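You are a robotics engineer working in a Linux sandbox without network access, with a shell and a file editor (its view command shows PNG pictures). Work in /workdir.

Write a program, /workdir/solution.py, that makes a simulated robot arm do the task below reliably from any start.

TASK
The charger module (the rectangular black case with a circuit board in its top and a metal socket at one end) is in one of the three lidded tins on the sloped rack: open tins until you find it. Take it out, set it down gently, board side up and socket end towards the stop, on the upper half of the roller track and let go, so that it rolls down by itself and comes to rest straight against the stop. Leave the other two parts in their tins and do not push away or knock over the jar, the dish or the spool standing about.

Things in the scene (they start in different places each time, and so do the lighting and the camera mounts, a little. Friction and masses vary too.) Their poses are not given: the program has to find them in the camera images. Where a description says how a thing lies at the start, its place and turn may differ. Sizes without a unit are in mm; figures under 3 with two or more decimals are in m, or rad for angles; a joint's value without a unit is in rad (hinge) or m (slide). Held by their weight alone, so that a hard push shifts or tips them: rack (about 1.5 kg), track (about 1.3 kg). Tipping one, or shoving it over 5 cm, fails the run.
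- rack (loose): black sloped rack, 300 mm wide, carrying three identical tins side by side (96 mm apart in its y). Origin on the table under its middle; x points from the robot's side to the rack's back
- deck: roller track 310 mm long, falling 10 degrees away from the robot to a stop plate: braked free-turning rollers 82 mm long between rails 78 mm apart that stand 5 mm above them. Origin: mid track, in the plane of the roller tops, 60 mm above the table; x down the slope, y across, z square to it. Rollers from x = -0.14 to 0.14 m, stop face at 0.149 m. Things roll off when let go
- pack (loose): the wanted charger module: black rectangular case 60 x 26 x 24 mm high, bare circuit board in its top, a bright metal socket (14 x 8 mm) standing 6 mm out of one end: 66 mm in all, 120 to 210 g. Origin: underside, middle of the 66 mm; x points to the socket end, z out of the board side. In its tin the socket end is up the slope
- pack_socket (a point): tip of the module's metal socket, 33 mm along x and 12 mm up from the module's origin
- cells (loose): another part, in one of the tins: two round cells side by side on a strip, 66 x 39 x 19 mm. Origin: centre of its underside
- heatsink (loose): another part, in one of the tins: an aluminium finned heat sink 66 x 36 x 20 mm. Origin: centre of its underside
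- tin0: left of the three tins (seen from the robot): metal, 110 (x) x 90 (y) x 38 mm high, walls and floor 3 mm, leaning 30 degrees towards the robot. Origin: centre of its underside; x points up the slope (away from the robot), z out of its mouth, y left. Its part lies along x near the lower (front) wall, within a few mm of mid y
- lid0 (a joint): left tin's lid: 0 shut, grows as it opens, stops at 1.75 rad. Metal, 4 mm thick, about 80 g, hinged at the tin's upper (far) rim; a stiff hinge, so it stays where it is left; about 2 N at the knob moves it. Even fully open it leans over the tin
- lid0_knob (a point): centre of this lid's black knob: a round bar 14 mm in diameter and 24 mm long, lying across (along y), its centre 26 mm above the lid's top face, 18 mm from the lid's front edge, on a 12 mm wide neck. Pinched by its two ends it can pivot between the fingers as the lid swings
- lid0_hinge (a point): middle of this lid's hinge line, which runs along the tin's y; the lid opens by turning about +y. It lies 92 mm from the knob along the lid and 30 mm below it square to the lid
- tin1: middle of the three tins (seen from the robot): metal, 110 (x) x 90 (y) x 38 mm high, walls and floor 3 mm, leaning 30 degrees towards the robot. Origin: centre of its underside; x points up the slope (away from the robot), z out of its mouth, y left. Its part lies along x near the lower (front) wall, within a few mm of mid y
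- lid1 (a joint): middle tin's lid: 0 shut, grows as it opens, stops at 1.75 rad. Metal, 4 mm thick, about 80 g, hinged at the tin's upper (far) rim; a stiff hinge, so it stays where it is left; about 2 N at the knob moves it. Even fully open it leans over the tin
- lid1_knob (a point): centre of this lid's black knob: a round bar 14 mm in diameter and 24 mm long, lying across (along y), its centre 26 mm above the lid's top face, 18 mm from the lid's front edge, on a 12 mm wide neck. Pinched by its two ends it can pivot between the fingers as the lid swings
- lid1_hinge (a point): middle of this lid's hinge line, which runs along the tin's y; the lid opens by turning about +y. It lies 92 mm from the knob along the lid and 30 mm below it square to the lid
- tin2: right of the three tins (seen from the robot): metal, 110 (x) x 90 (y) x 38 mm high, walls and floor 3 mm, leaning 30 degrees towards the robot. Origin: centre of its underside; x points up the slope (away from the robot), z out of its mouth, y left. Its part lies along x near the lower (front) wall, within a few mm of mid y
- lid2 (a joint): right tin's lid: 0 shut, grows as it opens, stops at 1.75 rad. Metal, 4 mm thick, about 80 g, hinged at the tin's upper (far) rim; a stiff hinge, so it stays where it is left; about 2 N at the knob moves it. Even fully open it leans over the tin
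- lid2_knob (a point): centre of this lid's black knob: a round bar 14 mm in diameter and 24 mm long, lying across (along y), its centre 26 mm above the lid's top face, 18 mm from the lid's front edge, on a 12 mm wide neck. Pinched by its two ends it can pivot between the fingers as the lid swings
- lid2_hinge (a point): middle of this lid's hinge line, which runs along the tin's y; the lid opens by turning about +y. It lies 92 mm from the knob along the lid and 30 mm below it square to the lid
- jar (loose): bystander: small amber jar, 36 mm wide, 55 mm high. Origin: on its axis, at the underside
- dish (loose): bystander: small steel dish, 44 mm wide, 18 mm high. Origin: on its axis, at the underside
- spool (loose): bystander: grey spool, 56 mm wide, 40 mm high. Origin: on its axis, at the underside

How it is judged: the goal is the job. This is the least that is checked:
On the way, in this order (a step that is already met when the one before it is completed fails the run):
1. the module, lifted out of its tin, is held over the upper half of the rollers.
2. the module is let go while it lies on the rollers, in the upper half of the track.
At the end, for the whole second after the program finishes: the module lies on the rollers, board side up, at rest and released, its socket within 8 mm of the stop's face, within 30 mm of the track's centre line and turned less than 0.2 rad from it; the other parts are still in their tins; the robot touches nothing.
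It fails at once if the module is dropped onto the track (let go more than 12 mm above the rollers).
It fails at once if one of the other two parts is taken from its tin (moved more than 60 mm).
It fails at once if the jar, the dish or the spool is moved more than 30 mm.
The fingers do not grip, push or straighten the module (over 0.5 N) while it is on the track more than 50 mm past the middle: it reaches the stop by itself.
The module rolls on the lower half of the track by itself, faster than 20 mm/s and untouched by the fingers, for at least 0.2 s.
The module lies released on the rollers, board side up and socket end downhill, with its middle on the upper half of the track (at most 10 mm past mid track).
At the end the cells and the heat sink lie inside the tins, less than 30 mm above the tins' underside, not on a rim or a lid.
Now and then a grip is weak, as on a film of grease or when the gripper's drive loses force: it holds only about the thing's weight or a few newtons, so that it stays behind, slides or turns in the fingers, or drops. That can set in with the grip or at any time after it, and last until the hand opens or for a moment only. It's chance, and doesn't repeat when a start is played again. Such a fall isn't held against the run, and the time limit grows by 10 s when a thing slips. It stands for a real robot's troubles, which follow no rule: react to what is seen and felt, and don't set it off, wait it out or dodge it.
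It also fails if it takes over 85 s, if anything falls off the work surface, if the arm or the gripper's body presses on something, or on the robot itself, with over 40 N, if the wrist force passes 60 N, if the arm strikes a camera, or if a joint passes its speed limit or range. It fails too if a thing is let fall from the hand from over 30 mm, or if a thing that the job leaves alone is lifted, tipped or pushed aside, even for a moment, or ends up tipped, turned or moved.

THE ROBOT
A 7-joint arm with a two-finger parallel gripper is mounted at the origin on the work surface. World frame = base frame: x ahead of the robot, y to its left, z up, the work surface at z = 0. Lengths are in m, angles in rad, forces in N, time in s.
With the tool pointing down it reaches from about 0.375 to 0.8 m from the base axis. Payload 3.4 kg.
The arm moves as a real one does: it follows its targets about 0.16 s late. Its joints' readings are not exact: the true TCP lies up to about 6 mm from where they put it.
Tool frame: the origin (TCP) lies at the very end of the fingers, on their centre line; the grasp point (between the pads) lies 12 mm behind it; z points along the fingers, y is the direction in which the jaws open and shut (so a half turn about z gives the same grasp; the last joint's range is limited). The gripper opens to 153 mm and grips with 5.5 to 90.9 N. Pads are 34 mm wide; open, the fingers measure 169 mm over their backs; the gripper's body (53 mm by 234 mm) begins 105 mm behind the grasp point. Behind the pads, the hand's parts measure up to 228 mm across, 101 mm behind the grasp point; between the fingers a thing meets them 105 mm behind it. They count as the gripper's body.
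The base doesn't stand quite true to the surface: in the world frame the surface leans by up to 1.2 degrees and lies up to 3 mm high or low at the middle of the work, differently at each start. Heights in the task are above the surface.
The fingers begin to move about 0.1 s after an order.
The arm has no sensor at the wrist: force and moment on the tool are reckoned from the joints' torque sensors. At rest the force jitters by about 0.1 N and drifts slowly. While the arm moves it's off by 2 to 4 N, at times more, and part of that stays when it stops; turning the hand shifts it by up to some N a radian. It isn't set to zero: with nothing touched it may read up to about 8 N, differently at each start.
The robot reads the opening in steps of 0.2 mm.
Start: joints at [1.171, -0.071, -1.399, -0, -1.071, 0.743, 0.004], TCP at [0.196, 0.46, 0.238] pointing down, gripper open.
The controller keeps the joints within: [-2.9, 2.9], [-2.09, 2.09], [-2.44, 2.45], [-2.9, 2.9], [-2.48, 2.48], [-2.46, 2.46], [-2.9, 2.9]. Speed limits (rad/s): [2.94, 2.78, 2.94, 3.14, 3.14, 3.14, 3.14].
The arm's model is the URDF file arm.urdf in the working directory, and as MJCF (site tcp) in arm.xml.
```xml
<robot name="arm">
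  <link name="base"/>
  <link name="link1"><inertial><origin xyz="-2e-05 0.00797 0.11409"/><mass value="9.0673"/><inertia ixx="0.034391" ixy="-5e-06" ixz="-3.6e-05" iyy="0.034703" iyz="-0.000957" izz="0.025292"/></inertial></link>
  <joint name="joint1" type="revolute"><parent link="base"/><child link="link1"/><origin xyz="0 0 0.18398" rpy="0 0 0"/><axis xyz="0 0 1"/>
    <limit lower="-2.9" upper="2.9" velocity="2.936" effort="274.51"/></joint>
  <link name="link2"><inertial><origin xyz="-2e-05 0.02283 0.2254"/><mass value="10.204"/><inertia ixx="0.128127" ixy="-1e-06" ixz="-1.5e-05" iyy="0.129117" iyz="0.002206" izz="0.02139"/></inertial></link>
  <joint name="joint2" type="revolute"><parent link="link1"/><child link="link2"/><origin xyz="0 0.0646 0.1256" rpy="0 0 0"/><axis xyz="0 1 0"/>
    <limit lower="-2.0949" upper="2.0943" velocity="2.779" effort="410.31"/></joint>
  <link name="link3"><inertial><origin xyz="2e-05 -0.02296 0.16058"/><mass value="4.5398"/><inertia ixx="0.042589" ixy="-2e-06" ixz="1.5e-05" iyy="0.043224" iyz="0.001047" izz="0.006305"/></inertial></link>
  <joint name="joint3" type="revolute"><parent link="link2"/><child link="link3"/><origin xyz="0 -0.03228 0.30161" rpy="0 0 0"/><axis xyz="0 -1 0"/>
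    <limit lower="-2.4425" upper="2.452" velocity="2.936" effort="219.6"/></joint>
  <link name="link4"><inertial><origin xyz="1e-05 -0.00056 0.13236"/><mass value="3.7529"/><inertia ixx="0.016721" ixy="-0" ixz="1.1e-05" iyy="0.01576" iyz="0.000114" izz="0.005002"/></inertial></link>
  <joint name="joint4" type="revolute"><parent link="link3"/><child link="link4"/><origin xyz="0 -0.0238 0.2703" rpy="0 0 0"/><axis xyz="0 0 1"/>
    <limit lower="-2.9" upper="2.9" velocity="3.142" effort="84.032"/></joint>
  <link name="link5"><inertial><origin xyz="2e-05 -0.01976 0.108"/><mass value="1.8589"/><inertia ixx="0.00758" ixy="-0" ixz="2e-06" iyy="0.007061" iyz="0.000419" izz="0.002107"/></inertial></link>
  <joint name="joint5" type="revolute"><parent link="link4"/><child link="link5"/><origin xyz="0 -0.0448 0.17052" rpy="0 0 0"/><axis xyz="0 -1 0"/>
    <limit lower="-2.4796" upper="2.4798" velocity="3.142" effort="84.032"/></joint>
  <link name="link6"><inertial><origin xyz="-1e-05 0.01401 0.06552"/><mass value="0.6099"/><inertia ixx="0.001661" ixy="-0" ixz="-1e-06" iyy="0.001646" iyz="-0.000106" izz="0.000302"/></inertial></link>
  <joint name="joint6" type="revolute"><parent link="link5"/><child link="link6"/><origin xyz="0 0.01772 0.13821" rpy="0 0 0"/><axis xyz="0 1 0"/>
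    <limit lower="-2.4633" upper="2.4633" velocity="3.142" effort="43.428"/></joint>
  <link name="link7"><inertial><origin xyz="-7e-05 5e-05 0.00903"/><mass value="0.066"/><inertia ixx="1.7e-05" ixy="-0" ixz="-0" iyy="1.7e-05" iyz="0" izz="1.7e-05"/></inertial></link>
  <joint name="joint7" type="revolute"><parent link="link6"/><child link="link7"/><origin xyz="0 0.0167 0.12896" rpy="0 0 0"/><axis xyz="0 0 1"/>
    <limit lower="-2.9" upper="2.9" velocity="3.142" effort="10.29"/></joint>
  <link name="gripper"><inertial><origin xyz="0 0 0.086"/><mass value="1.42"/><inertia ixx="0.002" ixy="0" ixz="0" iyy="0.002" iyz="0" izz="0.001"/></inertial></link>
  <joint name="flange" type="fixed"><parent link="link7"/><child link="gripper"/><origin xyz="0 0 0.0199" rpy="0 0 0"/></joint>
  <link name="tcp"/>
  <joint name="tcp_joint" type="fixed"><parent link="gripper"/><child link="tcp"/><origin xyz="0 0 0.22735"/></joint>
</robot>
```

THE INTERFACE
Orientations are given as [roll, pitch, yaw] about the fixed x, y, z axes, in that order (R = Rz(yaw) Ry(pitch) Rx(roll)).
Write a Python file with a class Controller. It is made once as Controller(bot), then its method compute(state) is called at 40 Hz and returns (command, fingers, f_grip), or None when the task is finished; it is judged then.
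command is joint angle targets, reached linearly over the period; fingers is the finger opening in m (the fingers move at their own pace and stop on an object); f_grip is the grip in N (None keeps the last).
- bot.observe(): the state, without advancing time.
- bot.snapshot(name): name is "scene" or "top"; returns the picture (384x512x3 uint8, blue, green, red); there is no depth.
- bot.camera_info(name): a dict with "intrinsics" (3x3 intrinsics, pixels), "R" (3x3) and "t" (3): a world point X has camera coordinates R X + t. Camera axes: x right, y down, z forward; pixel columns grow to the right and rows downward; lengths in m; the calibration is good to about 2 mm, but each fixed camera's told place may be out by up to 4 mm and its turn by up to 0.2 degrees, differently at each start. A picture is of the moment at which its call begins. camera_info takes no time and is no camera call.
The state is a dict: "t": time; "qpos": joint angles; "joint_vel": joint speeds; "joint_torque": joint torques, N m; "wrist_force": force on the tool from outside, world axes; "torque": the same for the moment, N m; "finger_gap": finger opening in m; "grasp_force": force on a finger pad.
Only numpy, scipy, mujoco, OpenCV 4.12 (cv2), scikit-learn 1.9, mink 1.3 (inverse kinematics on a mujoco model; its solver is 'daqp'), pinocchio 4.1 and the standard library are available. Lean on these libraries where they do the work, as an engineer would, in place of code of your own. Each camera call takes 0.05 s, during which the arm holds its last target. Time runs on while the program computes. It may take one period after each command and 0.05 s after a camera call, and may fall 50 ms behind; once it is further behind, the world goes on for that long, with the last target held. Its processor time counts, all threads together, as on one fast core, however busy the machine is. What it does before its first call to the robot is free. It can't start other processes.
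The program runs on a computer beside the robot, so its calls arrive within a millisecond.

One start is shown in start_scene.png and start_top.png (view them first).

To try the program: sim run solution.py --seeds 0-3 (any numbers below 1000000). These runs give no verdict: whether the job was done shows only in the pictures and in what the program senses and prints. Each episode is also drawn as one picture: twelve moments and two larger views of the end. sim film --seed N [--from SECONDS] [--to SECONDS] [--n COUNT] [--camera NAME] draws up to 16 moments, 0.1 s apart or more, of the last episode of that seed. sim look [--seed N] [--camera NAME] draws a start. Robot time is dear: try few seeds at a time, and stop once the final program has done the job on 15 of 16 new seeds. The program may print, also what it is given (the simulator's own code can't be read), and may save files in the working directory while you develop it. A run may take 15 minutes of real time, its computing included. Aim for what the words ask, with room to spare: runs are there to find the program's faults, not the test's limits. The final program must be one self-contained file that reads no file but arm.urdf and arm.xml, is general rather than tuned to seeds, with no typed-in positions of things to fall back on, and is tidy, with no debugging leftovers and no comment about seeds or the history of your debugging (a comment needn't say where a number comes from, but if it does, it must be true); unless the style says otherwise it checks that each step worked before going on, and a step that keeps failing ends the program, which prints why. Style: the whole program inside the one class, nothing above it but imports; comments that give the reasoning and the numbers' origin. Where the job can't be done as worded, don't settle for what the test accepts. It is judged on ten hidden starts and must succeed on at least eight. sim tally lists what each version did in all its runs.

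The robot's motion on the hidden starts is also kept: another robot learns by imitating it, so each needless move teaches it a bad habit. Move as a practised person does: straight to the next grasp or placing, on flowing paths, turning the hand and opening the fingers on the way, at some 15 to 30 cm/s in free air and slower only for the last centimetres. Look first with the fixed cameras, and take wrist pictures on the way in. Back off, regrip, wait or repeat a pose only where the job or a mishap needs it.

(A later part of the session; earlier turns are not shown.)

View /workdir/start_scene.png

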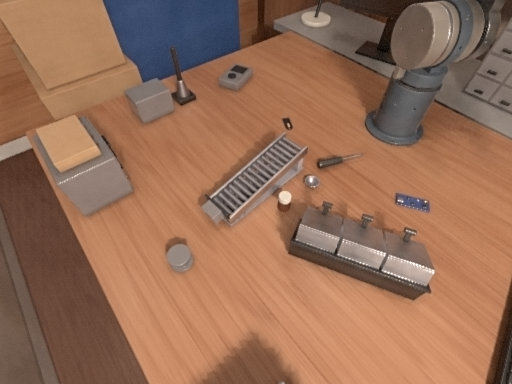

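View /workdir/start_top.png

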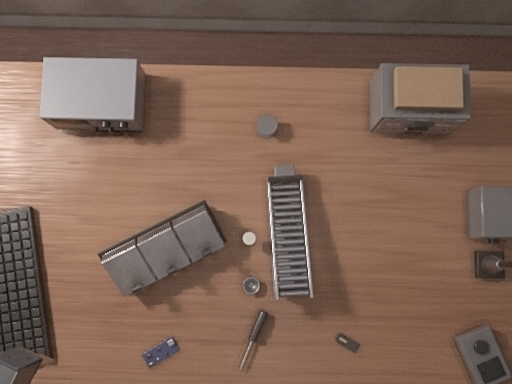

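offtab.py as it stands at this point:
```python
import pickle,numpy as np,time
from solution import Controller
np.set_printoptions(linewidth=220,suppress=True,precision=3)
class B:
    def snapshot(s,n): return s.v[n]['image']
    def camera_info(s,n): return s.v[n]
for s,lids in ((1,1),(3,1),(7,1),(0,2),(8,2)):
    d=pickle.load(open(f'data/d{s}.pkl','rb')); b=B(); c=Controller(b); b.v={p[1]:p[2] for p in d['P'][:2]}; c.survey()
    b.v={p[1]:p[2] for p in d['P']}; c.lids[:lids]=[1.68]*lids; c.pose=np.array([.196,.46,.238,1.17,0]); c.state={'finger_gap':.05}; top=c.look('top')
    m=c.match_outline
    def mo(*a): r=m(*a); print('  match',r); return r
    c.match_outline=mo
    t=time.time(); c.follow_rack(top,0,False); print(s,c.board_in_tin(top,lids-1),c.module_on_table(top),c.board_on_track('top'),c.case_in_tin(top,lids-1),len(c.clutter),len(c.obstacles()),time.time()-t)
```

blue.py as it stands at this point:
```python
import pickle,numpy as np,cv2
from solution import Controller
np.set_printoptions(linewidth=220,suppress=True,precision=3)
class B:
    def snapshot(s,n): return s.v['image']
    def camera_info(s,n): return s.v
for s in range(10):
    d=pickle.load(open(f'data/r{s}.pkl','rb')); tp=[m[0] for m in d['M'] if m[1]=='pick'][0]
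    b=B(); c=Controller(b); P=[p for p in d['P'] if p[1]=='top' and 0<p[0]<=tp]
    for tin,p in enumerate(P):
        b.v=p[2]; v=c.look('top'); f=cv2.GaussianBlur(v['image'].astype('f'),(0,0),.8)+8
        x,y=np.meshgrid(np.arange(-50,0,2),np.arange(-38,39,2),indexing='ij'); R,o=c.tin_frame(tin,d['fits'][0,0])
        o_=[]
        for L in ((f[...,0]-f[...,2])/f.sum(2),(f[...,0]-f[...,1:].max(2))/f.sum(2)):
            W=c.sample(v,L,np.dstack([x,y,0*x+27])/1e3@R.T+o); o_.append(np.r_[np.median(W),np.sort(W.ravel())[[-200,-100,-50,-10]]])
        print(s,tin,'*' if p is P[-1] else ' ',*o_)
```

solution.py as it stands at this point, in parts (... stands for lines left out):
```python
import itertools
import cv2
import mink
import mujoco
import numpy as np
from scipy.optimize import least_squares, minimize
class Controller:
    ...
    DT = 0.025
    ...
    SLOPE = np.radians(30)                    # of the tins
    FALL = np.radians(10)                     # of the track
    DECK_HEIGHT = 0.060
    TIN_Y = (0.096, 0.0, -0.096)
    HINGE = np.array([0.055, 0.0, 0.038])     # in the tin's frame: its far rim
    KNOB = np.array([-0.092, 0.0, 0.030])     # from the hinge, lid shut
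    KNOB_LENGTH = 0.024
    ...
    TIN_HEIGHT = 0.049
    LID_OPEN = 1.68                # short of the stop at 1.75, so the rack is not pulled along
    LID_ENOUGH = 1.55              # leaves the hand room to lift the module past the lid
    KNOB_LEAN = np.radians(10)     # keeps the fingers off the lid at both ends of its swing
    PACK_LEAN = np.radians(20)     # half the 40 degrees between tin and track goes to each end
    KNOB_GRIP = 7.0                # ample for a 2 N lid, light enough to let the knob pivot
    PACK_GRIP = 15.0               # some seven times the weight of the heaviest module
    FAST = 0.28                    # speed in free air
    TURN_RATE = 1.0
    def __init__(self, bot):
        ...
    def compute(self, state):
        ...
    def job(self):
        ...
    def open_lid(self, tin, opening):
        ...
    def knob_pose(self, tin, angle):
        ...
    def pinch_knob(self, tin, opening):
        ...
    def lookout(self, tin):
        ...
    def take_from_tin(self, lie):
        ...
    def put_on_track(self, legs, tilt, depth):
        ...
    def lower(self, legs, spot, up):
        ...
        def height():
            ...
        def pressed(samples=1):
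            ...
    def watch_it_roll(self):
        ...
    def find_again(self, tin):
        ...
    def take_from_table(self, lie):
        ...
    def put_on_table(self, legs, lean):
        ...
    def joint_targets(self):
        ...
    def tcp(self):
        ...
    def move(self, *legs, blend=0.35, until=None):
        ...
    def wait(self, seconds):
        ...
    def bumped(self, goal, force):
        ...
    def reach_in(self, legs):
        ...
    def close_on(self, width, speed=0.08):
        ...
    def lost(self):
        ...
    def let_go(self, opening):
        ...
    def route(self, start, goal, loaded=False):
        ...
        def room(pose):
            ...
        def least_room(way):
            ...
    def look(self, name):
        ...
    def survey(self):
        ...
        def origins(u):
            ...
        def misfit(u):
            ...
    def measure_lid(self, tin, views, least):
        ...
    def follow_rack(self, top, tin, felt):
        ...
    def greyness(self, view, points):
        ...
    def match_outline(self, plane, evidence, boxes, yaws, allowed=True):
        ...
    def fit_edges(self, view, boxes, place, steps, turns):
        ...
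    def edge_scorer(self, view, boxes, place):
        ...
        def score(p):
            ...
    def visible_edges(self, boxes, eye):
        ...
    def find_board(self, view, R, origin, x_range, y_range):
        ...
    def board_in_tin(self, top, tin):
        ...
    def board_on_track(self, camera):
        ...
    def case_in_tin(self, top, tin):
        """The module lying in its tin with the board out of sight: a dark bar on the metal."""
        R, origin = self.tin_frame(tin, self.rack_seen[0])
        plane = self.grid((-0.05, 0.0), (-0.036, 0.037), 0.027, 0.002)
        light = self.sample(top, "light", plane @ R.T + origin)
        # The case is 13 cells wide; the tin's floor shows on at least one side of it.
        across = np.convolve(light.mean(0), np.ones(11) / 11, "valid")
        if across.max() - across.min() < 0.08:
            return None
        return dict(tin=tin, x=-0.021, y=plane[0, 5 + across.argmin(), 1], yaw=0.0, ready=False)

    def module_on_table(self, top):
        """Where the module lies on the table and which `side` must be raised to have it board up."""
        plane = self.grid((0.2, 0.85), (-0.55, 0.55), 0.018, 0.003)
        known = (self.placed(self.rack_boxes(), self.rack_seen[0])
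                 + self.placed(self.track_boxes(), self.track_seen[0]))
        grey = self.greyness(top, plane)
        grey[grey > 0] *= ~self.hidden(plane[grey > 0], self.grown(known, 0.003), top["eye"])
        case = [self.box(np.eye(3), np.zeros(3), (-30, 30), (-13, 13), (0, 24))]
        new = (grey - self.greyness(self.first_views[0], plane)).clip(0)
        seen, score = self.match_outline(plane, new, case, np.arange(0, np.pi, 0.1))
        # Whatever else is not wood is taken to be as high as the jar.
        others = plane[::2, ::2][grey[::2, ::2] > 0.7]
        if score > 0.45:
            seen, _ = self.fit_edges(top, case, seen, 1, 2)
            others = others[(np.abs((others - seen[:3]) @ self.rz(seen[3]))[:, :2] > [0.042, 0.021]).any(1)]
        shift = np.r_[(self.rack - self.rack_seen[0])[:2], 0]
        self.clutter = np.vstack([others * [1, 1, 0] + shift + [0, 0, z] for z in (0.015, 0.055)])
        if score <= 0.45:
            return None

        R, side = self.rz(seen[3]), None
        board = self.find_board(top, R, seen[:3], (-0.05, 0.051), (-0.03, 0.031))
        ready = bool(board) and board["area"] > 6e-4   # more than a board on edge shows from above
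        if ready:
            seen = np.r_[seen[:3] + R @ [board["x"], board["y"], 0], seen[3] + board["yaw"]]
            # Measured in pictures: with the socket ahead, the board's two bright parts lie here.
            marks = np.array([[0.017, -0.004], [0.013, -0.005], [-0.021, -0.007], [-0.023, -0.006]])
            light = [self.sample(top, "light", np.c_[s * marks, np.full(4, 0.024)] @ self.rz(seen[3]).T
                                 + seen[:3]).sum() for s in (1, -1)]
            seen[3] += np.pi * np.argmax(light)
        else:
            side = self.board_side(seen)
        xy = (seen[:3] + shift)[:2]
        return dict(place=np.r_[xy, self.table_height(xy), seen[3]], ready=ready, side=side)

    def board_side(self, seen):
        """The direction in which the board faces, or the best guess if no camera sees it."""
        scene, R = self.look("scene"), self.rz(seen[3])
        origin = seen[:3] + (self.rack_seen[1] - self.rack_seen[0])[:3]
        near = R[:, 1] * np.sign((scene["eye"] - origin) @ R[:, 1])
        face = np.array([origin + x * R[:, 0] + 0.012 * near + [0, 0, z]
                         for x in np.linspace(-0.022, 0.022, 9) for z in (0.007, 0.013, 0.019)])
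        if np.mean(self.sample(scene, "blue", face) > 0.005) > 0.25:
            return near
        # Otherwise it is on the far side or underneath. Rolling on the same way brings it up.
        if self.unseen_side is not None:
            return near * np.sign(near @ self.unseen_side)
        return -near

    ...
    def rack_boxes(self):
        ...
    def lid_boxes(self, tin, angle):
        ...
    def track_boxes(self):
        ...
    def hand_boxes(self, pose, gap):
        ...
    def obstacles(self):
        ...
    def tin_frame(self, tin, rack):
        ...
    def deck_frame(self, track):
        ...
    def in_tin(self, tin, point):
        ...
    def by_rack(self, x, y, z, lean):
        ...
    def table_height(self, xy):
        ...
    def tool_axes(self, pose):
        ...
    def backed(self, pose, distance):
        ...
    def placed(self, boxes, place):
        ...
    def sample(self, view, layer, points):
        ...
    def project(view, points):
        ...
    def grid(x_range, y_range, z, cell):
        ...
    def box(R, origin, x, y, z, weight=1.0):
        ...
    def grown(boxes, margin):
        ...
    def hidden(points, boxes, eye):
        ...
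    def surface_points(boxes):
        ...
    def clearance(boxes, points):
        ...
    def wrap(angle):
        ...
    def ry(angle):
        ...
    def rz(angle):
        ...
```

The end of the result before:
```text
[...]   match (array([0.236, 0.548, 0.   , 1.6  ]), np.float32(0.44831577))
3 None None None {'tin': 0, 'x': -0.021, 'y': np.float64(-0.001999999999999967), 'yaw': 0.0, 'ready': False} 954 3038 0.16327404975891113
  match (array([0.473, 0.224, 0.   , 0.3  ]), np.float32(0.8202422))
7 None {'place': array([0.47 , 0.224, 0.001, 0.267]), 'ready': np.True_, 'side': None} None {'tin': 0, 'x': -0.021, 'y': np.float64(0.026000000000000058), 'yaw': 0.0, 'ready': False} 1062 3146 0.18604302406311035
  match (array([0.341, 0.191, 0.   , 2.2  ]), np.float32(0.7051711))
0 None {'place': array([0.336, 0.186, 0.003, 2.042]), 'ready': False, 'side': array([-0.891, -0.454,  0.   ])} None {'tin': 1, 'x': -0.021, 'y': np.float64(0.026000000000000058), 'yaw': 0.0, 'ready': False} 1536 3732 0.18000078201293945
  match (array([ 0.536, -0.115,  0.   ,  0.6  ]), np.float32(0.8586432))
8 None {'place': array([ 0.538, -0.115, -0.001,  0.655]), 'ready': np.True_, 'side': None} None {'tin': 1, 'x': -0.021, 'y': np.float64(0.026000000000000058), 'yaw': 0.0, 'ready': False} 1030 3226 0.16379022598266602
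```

```bash
cd /workdir; python - <<'E'
s=open('solution.py').read()
a=s.index('        plane = self.grid((-0.05, 0.0), (-0.036'); b=s.index('    def module_on_table')
s=s[:a]+'''        plane = self.grid((-0.045, -0.005), (-0.036, 0.037), 0.027, 0.002)
        light = self.sample(top, "light", plane @ R.T + origin).mean(0)
        # The case is 13 cells wide and darker than the floor on both sides; a wall's shadow is not.
        dip, y = max((min(light[i - 10:i - 7].mean(), light[i + 8:i + 11].mean())
                      - light[i - 4:i + 5].mean(), plane[0, i, 1]) for i in range(10, 27))
        return dict(tin=tin, x=-0.021, y=y, yaw=0.0, ready=False) if dip > 0.05 else None

'''+s[b:]
s=s.replace('''                 + self.placed(self.track_boxes(), self.track_seen[0]))
        grey = self.greyness(top, plane)''','''                 + self.placed(self.track_boxes(), self.track_seen[0])
                 + self.grown(self.hand_boxes(self.pose, self.opening), 0.06))
        grey = self.greyness(top, plane)''')
s=s.replace('''        face = np.array([origin + x * R[:, 0] + 0.012 * near + [0, 0, z]
                         for x in np.linspace(-0.022, 0.022, 9) for z in (0.007, 0.013, 0.019)])
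        if np.mean(self.sample(scene, "blue", face) > 0.005) > 0.25:
            return near
''','''        # A band over the top and down the near side, wide enough for the cameras' disagreement.
        band = np.array([origin + x * R[:, 0] + 0.012 * near + [0, 0, z]
                         for x in np.linspace(-0.022, 0.022, 9) for z in np.linspace(0, 0.03, 8)])
        print(self.sample(scene, "blue", band).reshape(9,8))
        if np.percentile(self.sample(scene, "blue", band), 85) > -0.01:
            return near
''')
open('solution.py','w').write(s)
E
sed -i "s/c.state={/c.opening=.05; c.state={/" offtab.py; python offtab.py
```

```text
  match (array([0.47 , 0.014, 0.   , 0.1  ]), np.float32(0.69326454))
[[-0.215 -0.224 -0.237 -0.241 -0.231 -0.222 -0.22  -0.216]
 [-0.218 -0.221 -0.232 -0.245 -0.249 -0.239 -0.223 -0.209]
 [-0.222 -0.224 -0.231 -0.238 -0.245 -0.247 -0.235 -0.206]
 [-0.222 -0.226 -0.234 -0.242 -0.242 -0.24  -0.229 -0.207]
 [-0.217 -0.222 -0.235 -0.244 -0.245 -0.237 -0.223 -0.202]
 [-0.224 -0.223 -0.228 -0.238 -0.243 -0.24  -0.225 -0.202]
 [-0.219 -0.227 -0.233 -0.237 -0.239 -0.238 -0.226 -0.204]
 [-0.209 -0.213 -0.227 -0.244 -0.245 -0.237 -0.226 -0.206]
 [-0.212 -0.214 -0.216 -0.227 -0.239 -0.24  -0.228 -0.207]]
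1 None {'place': array([ 0.468,  0.011, -0.001,  0.207]), 'ready': False, 'side': array([ 0.205, -0.979, -0.   ])} None None 980 3064 0.175184965133667
  match (array([0.848, 0.365, 0.   , 1.6  ]), np.float32(0.01871649))
3 None None None {'tin': 0, 'x': -0.021, 'y': np.float64(3.469446951953614e-17), 'yaw': 0.0, 'ready': False} 744 2828 0.17080068588256836
  match (array([0.473, 0.224, 0.   , 0.3  ]), np.float32(0.8202422))
7 None {'place': array([0.47 , 0.224, 0.001, 0.267]), 'ready': np.True_, 'side': None} None None 1060 3144 0.17736577987670898
  match (array([0.341, 0.191, 0.   , 2.2  ]), np.float32(0.7051711))
[[-0.173 -0.157 -0.139 -0.117 -0.093 -0.069 -0.056 -0.055]
 [-0.162 -0.139 -0.117 -0.093 -0.065 -0.041 -0.03  -0.035]
 [-0.162 -0.146 -0.127 -0.091 -0.052 -0.023 -0.016 -0.026]
 [-0.164 -0.147 -0.127 -0.088 -0.047 -0.018 -0.012 -0.021]
 [-0.167 -0.152 -0.129 -0.091 -0.045 -0.018 -0.013 -0.023]
 [-0.174 -0.158 -0.132 -0.093 -0.053 -0.024 -0.018 -0.027]
 [-0.182 -0.161 -0.13  -0.095 -0.059 -0.032 -0.021 -0.025]
 [-0.189 -0.17  -0.143 -0.096 -0.055 -0.028 -0.018 -0.023]
 [-0.186 -0.166 -0.138 -0.105 -0.066 -0.038 -0.03  -0.038]]
0 None {'place': array([0.336, 0.186, 0.003, 2.042]), 'ready': False, 'side': array([-0.891, -0.454,  0.   ])} None None 1536 3732 0.17942023277282715
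  match (array([ 0.536, -0.115,  0.   ,  0.6  ]), np.float32(0.8586432))
8 None {'place': array([ 0.538, -0.115, -0.001,  0.655]), 'ready': np.True_, 'side': None} None None 1024 3220 0.17354130744934082
```

```bash
cd /workdir; cat > dbg.py <<'E'
import pickle,numpy as np,time,cv2
from solution import Controller
class B:
    def snapshot(s,n): return s.v[n]['image']
    def camera_info(s,n): return s.v[n]
T=[]
for s,pl in ((1,[.468,.011,0,.207]),(0,[.336,.186,0,2.04])):
    d=pickle.load(open(f'data/d{s}.pkl','rb')); b=B(); c=Controller(b); b.v={p[1]:p[2] for p in d['P'][:2]}; c.survey(); print(c.rack_seen,c.track_seen,c.rack)
    b.v={p[1]:p[2] for p in d['P']}
    for n in('top','scene'):
        v=c.look(n); P,_,_=c.visible_edges(c.placed([c.box(np.eye(3),np.zeros(3),(-30,30),(-13,13),(0,24))],np.array(pl)),v['eye']); uv=c.project(v,P); m=np.round(uv.mean(0)); w=25;k=9
        im=cv2.resize(cv2.getRectSubPix(b.v[n]['image'],(2*w+1,2*w+1),tuple(m)),None,fx=k,fy=k,interpolation=cv2.INTER_CUBIC)
        for q in (uv-m+w+.5)*k-.5: cv2.circle(im,tuple(np.round(q).astype(int).tolist()),1,(0,255,0),-1)
        T.append(im)
cv2.imwrite('pics/z.png',np.hstack(T))
E
python dbg.py
```

View /workdir/pics/z.png

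```text
[[ 0.4997115  -0.20853384  0.          0.39261287]
 [ 0.50474245 -0.21140149  0.          0.39437392]] [[ 0.57065835  0.25755127  0.         -0.04055766]
 [ 0.57532998  0.25039866  0.         -0.03409478]] [ 0.5014834  -0.21220411 -0.00119081  0.3934934 ]
[[ 0.53408347  0.10403869  0.         -0.21378637]
 [ 0.52311097  0.09871621  0.         -0.20554563]] [[ 0.56534393 -0.15104264  0.          0.0924318 ]
 [ 0.55731062 -0.15507326  0.          0.09643584]] [ 0.52914356  0.10175547  0.00240522 -0.209666  ]
```

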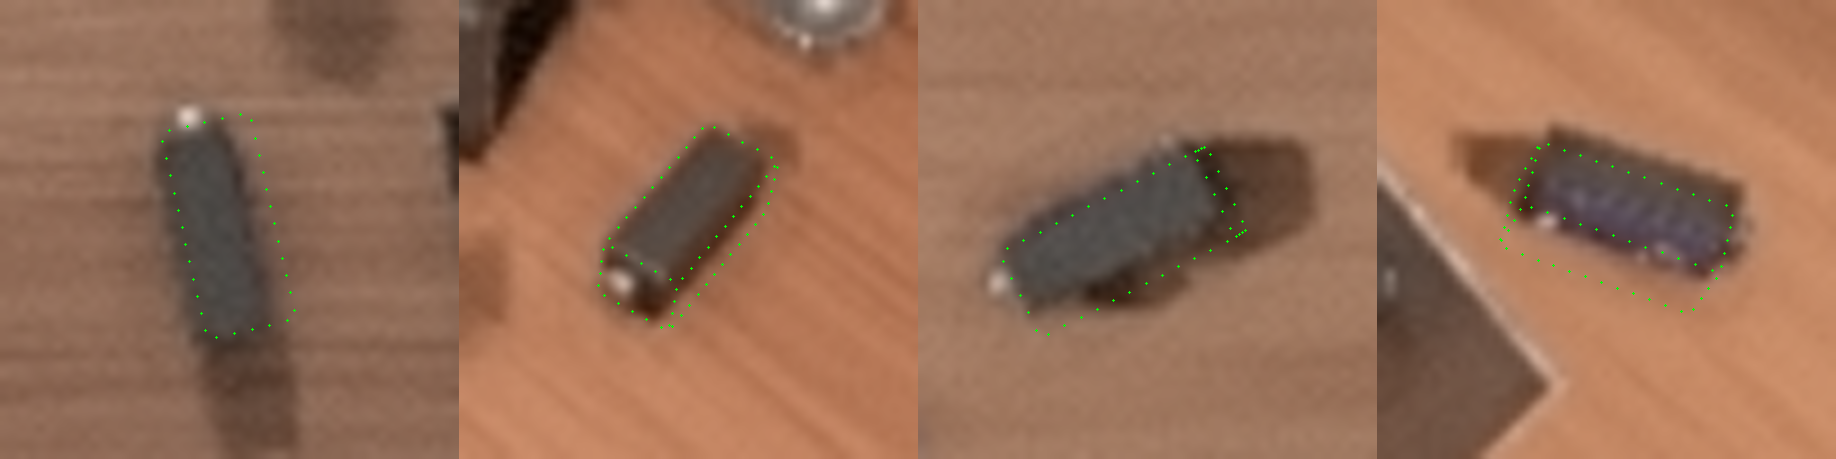

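```bash
cd /workdir; sed -i 's/^    d=pickle.load(open(f.data\/r{s}.pkl.,.rb.)); tp/    d=pickle.load(open(f"data\/r{s}.pkl","rb")); tp/; s/(f\[...,0\]-f\[...,2\])/(f[...,0]-f[...,1])/; s/cv2.GaussianBlur(v\[.image.\]/cv2.GaussianBlur(b.v["image"]/' blue.py; python blue.py; python - <<'E'
import pickle,numpy as np,cv2
from solution import Controller as C
for s,pl in ((1,[.468,.011,.012]),(0,[.336,.186,.012]),(7,[.47,.224,.012]),(8,[.538,-.115,.012])):
    d=pickle.load(open(f'data/d{s}.pkl','rb'))
    for p in d['P'][-2:]:
        v=p[2]; f=v['image'].astype('f')+8; L=cv2.GaussianBlur((f[...,0]-f[...,1])/f.sum(2),(0,0),.8); u,w=np.round(C.project(v,np.array(pl))).astype(int)
        print(s,p[1],np.sort(L[w-16:w+16,u-16:u+16].ravel())[[512,-150,-80,-30,-10]].round(3))
E
```

```text
1 top [-0.053 -0.027 -0.018 -0.014 -0.013]
1 scene [-0.077 -0.058 -0.044 -0.033 -0.03 ]
0 top [-0.058 -0.023 -0.014 -0.011 -0.009]
0 scene [-0.07  -0.024  0.006  0.028  0.037]
7 top [-0.032  0.024  0.049  0.067  0.075]
7 scene [-0.064  0.024  0.055  0.074  0.081]
8 top [-0.054  0.033  0.06   0.078  0.084]
8 scene [-0.07  -0.026  0.013  0.044  0.056]
Traceback (most recent call last):
  File "/workdir/blue.py", line 15, in <module>
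    W=c.sample(v,L,np.dstack([x,y,0*x+27])/1e3@R.T+o); o_.append(np.r_[np.median(W),np.sort(W.ravel())[[-200,-100,-50,-10]]])
  File "/workdir/solution.py", line 791, in sample
    values = cv2.remap(view[layer], pixels.reshape(-1, pixels.shape[-2], 2), None,
                       ~~~~^^^^^^^
TypeError: unhashable type: 'numpy.ndarray'
```

```bash
cd /workdir; sed -i 's/c.sample(v,L,/c.sample(dict(v,L=L),"L",/' blue.py; python blue.py; wc -l solution.py
```

```text
0 0   [-0.01  -0.009 -0.008 -0.008 -0.007] [-0.026 -0.023 -0.022 -0.022 -0.021]
0 1 * [-0.004  0.055  0.084  0.099  0.107] [-0.019  0.055  0.084  0.099  0.107]
1 0 * [-0.018  0.025  0.058  0.07   0.085] [-0.02   0.022  0.058  0.07   0.085]
2 0   [-0.007 -0.005 -0.004 -0.003 -0.002] [-0.017 -0.013 -0.011 -0.009 -0.007]
2 1 * [-0.002  0.04   0.07   0.091  0.107] [-0.008  0.037  0.07   0.091  0.107]
3 0 * [-0.002  0.059  0.09   0.107  0.119] [-0.008  0.059  0.09   0.107  0.119]
4 0   [-0.     0.002  0.003  0.004  0.005] [-0.024 -0.02  -0.017 -0.015 -0.013]
4 1 * [0.002 0.04  0.061 0.07  0.081] [-0.017  0.033  0.06   0.07   0.081]
5 0   [-0.006 -0.005 -0.004 -0.003 -0.001] [-0.007 -0.005 -0.004 -0.003 -0.001]
5 1   [-0.007 -0.005 -0.005 -0.004 -0.003] [-0.007 -0.005 -0.005 -0.004 -0.003]
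5 2 * [-0.006  0.037  0.06   0.07   0.079] [-0.008  0.031  0.057  0.07   0.078]
6 0   [-0.008 -0.006 -0.005 -0.005 -0.004] [-0.019 -0.014 -0.013 -0.012 -0.011]
6 1 * [-0.005  0.029  0.04   0.046  0.051] [-0.016  0.026  0.039  0.046  0.051]
7 0 * [0.004 0.058 0.08  0.092 0.098] [-0.001  0.058  0.08   0.092  0.098]
8 0   [-0.008 -0.005 -0.004 -0.004 -0.004] [-0.01  -0.006 -0.005 -0.004 -0.004]
8 1 * [-0.008  0.056  0.084  0.099  0.119] [-0.008  0.056  0.084  0.099  0.119]
9 0   [-0.012 -0.01  -0.009 -0.006 -0.003] [-0.031 -0.027 -0.025 -0.024 -0.023]
9 1 * [-0.01   0.053  0.076  0.089  0.096] [-0.031  0.05   0.076  0.089  0.096]
852 solution.py
```

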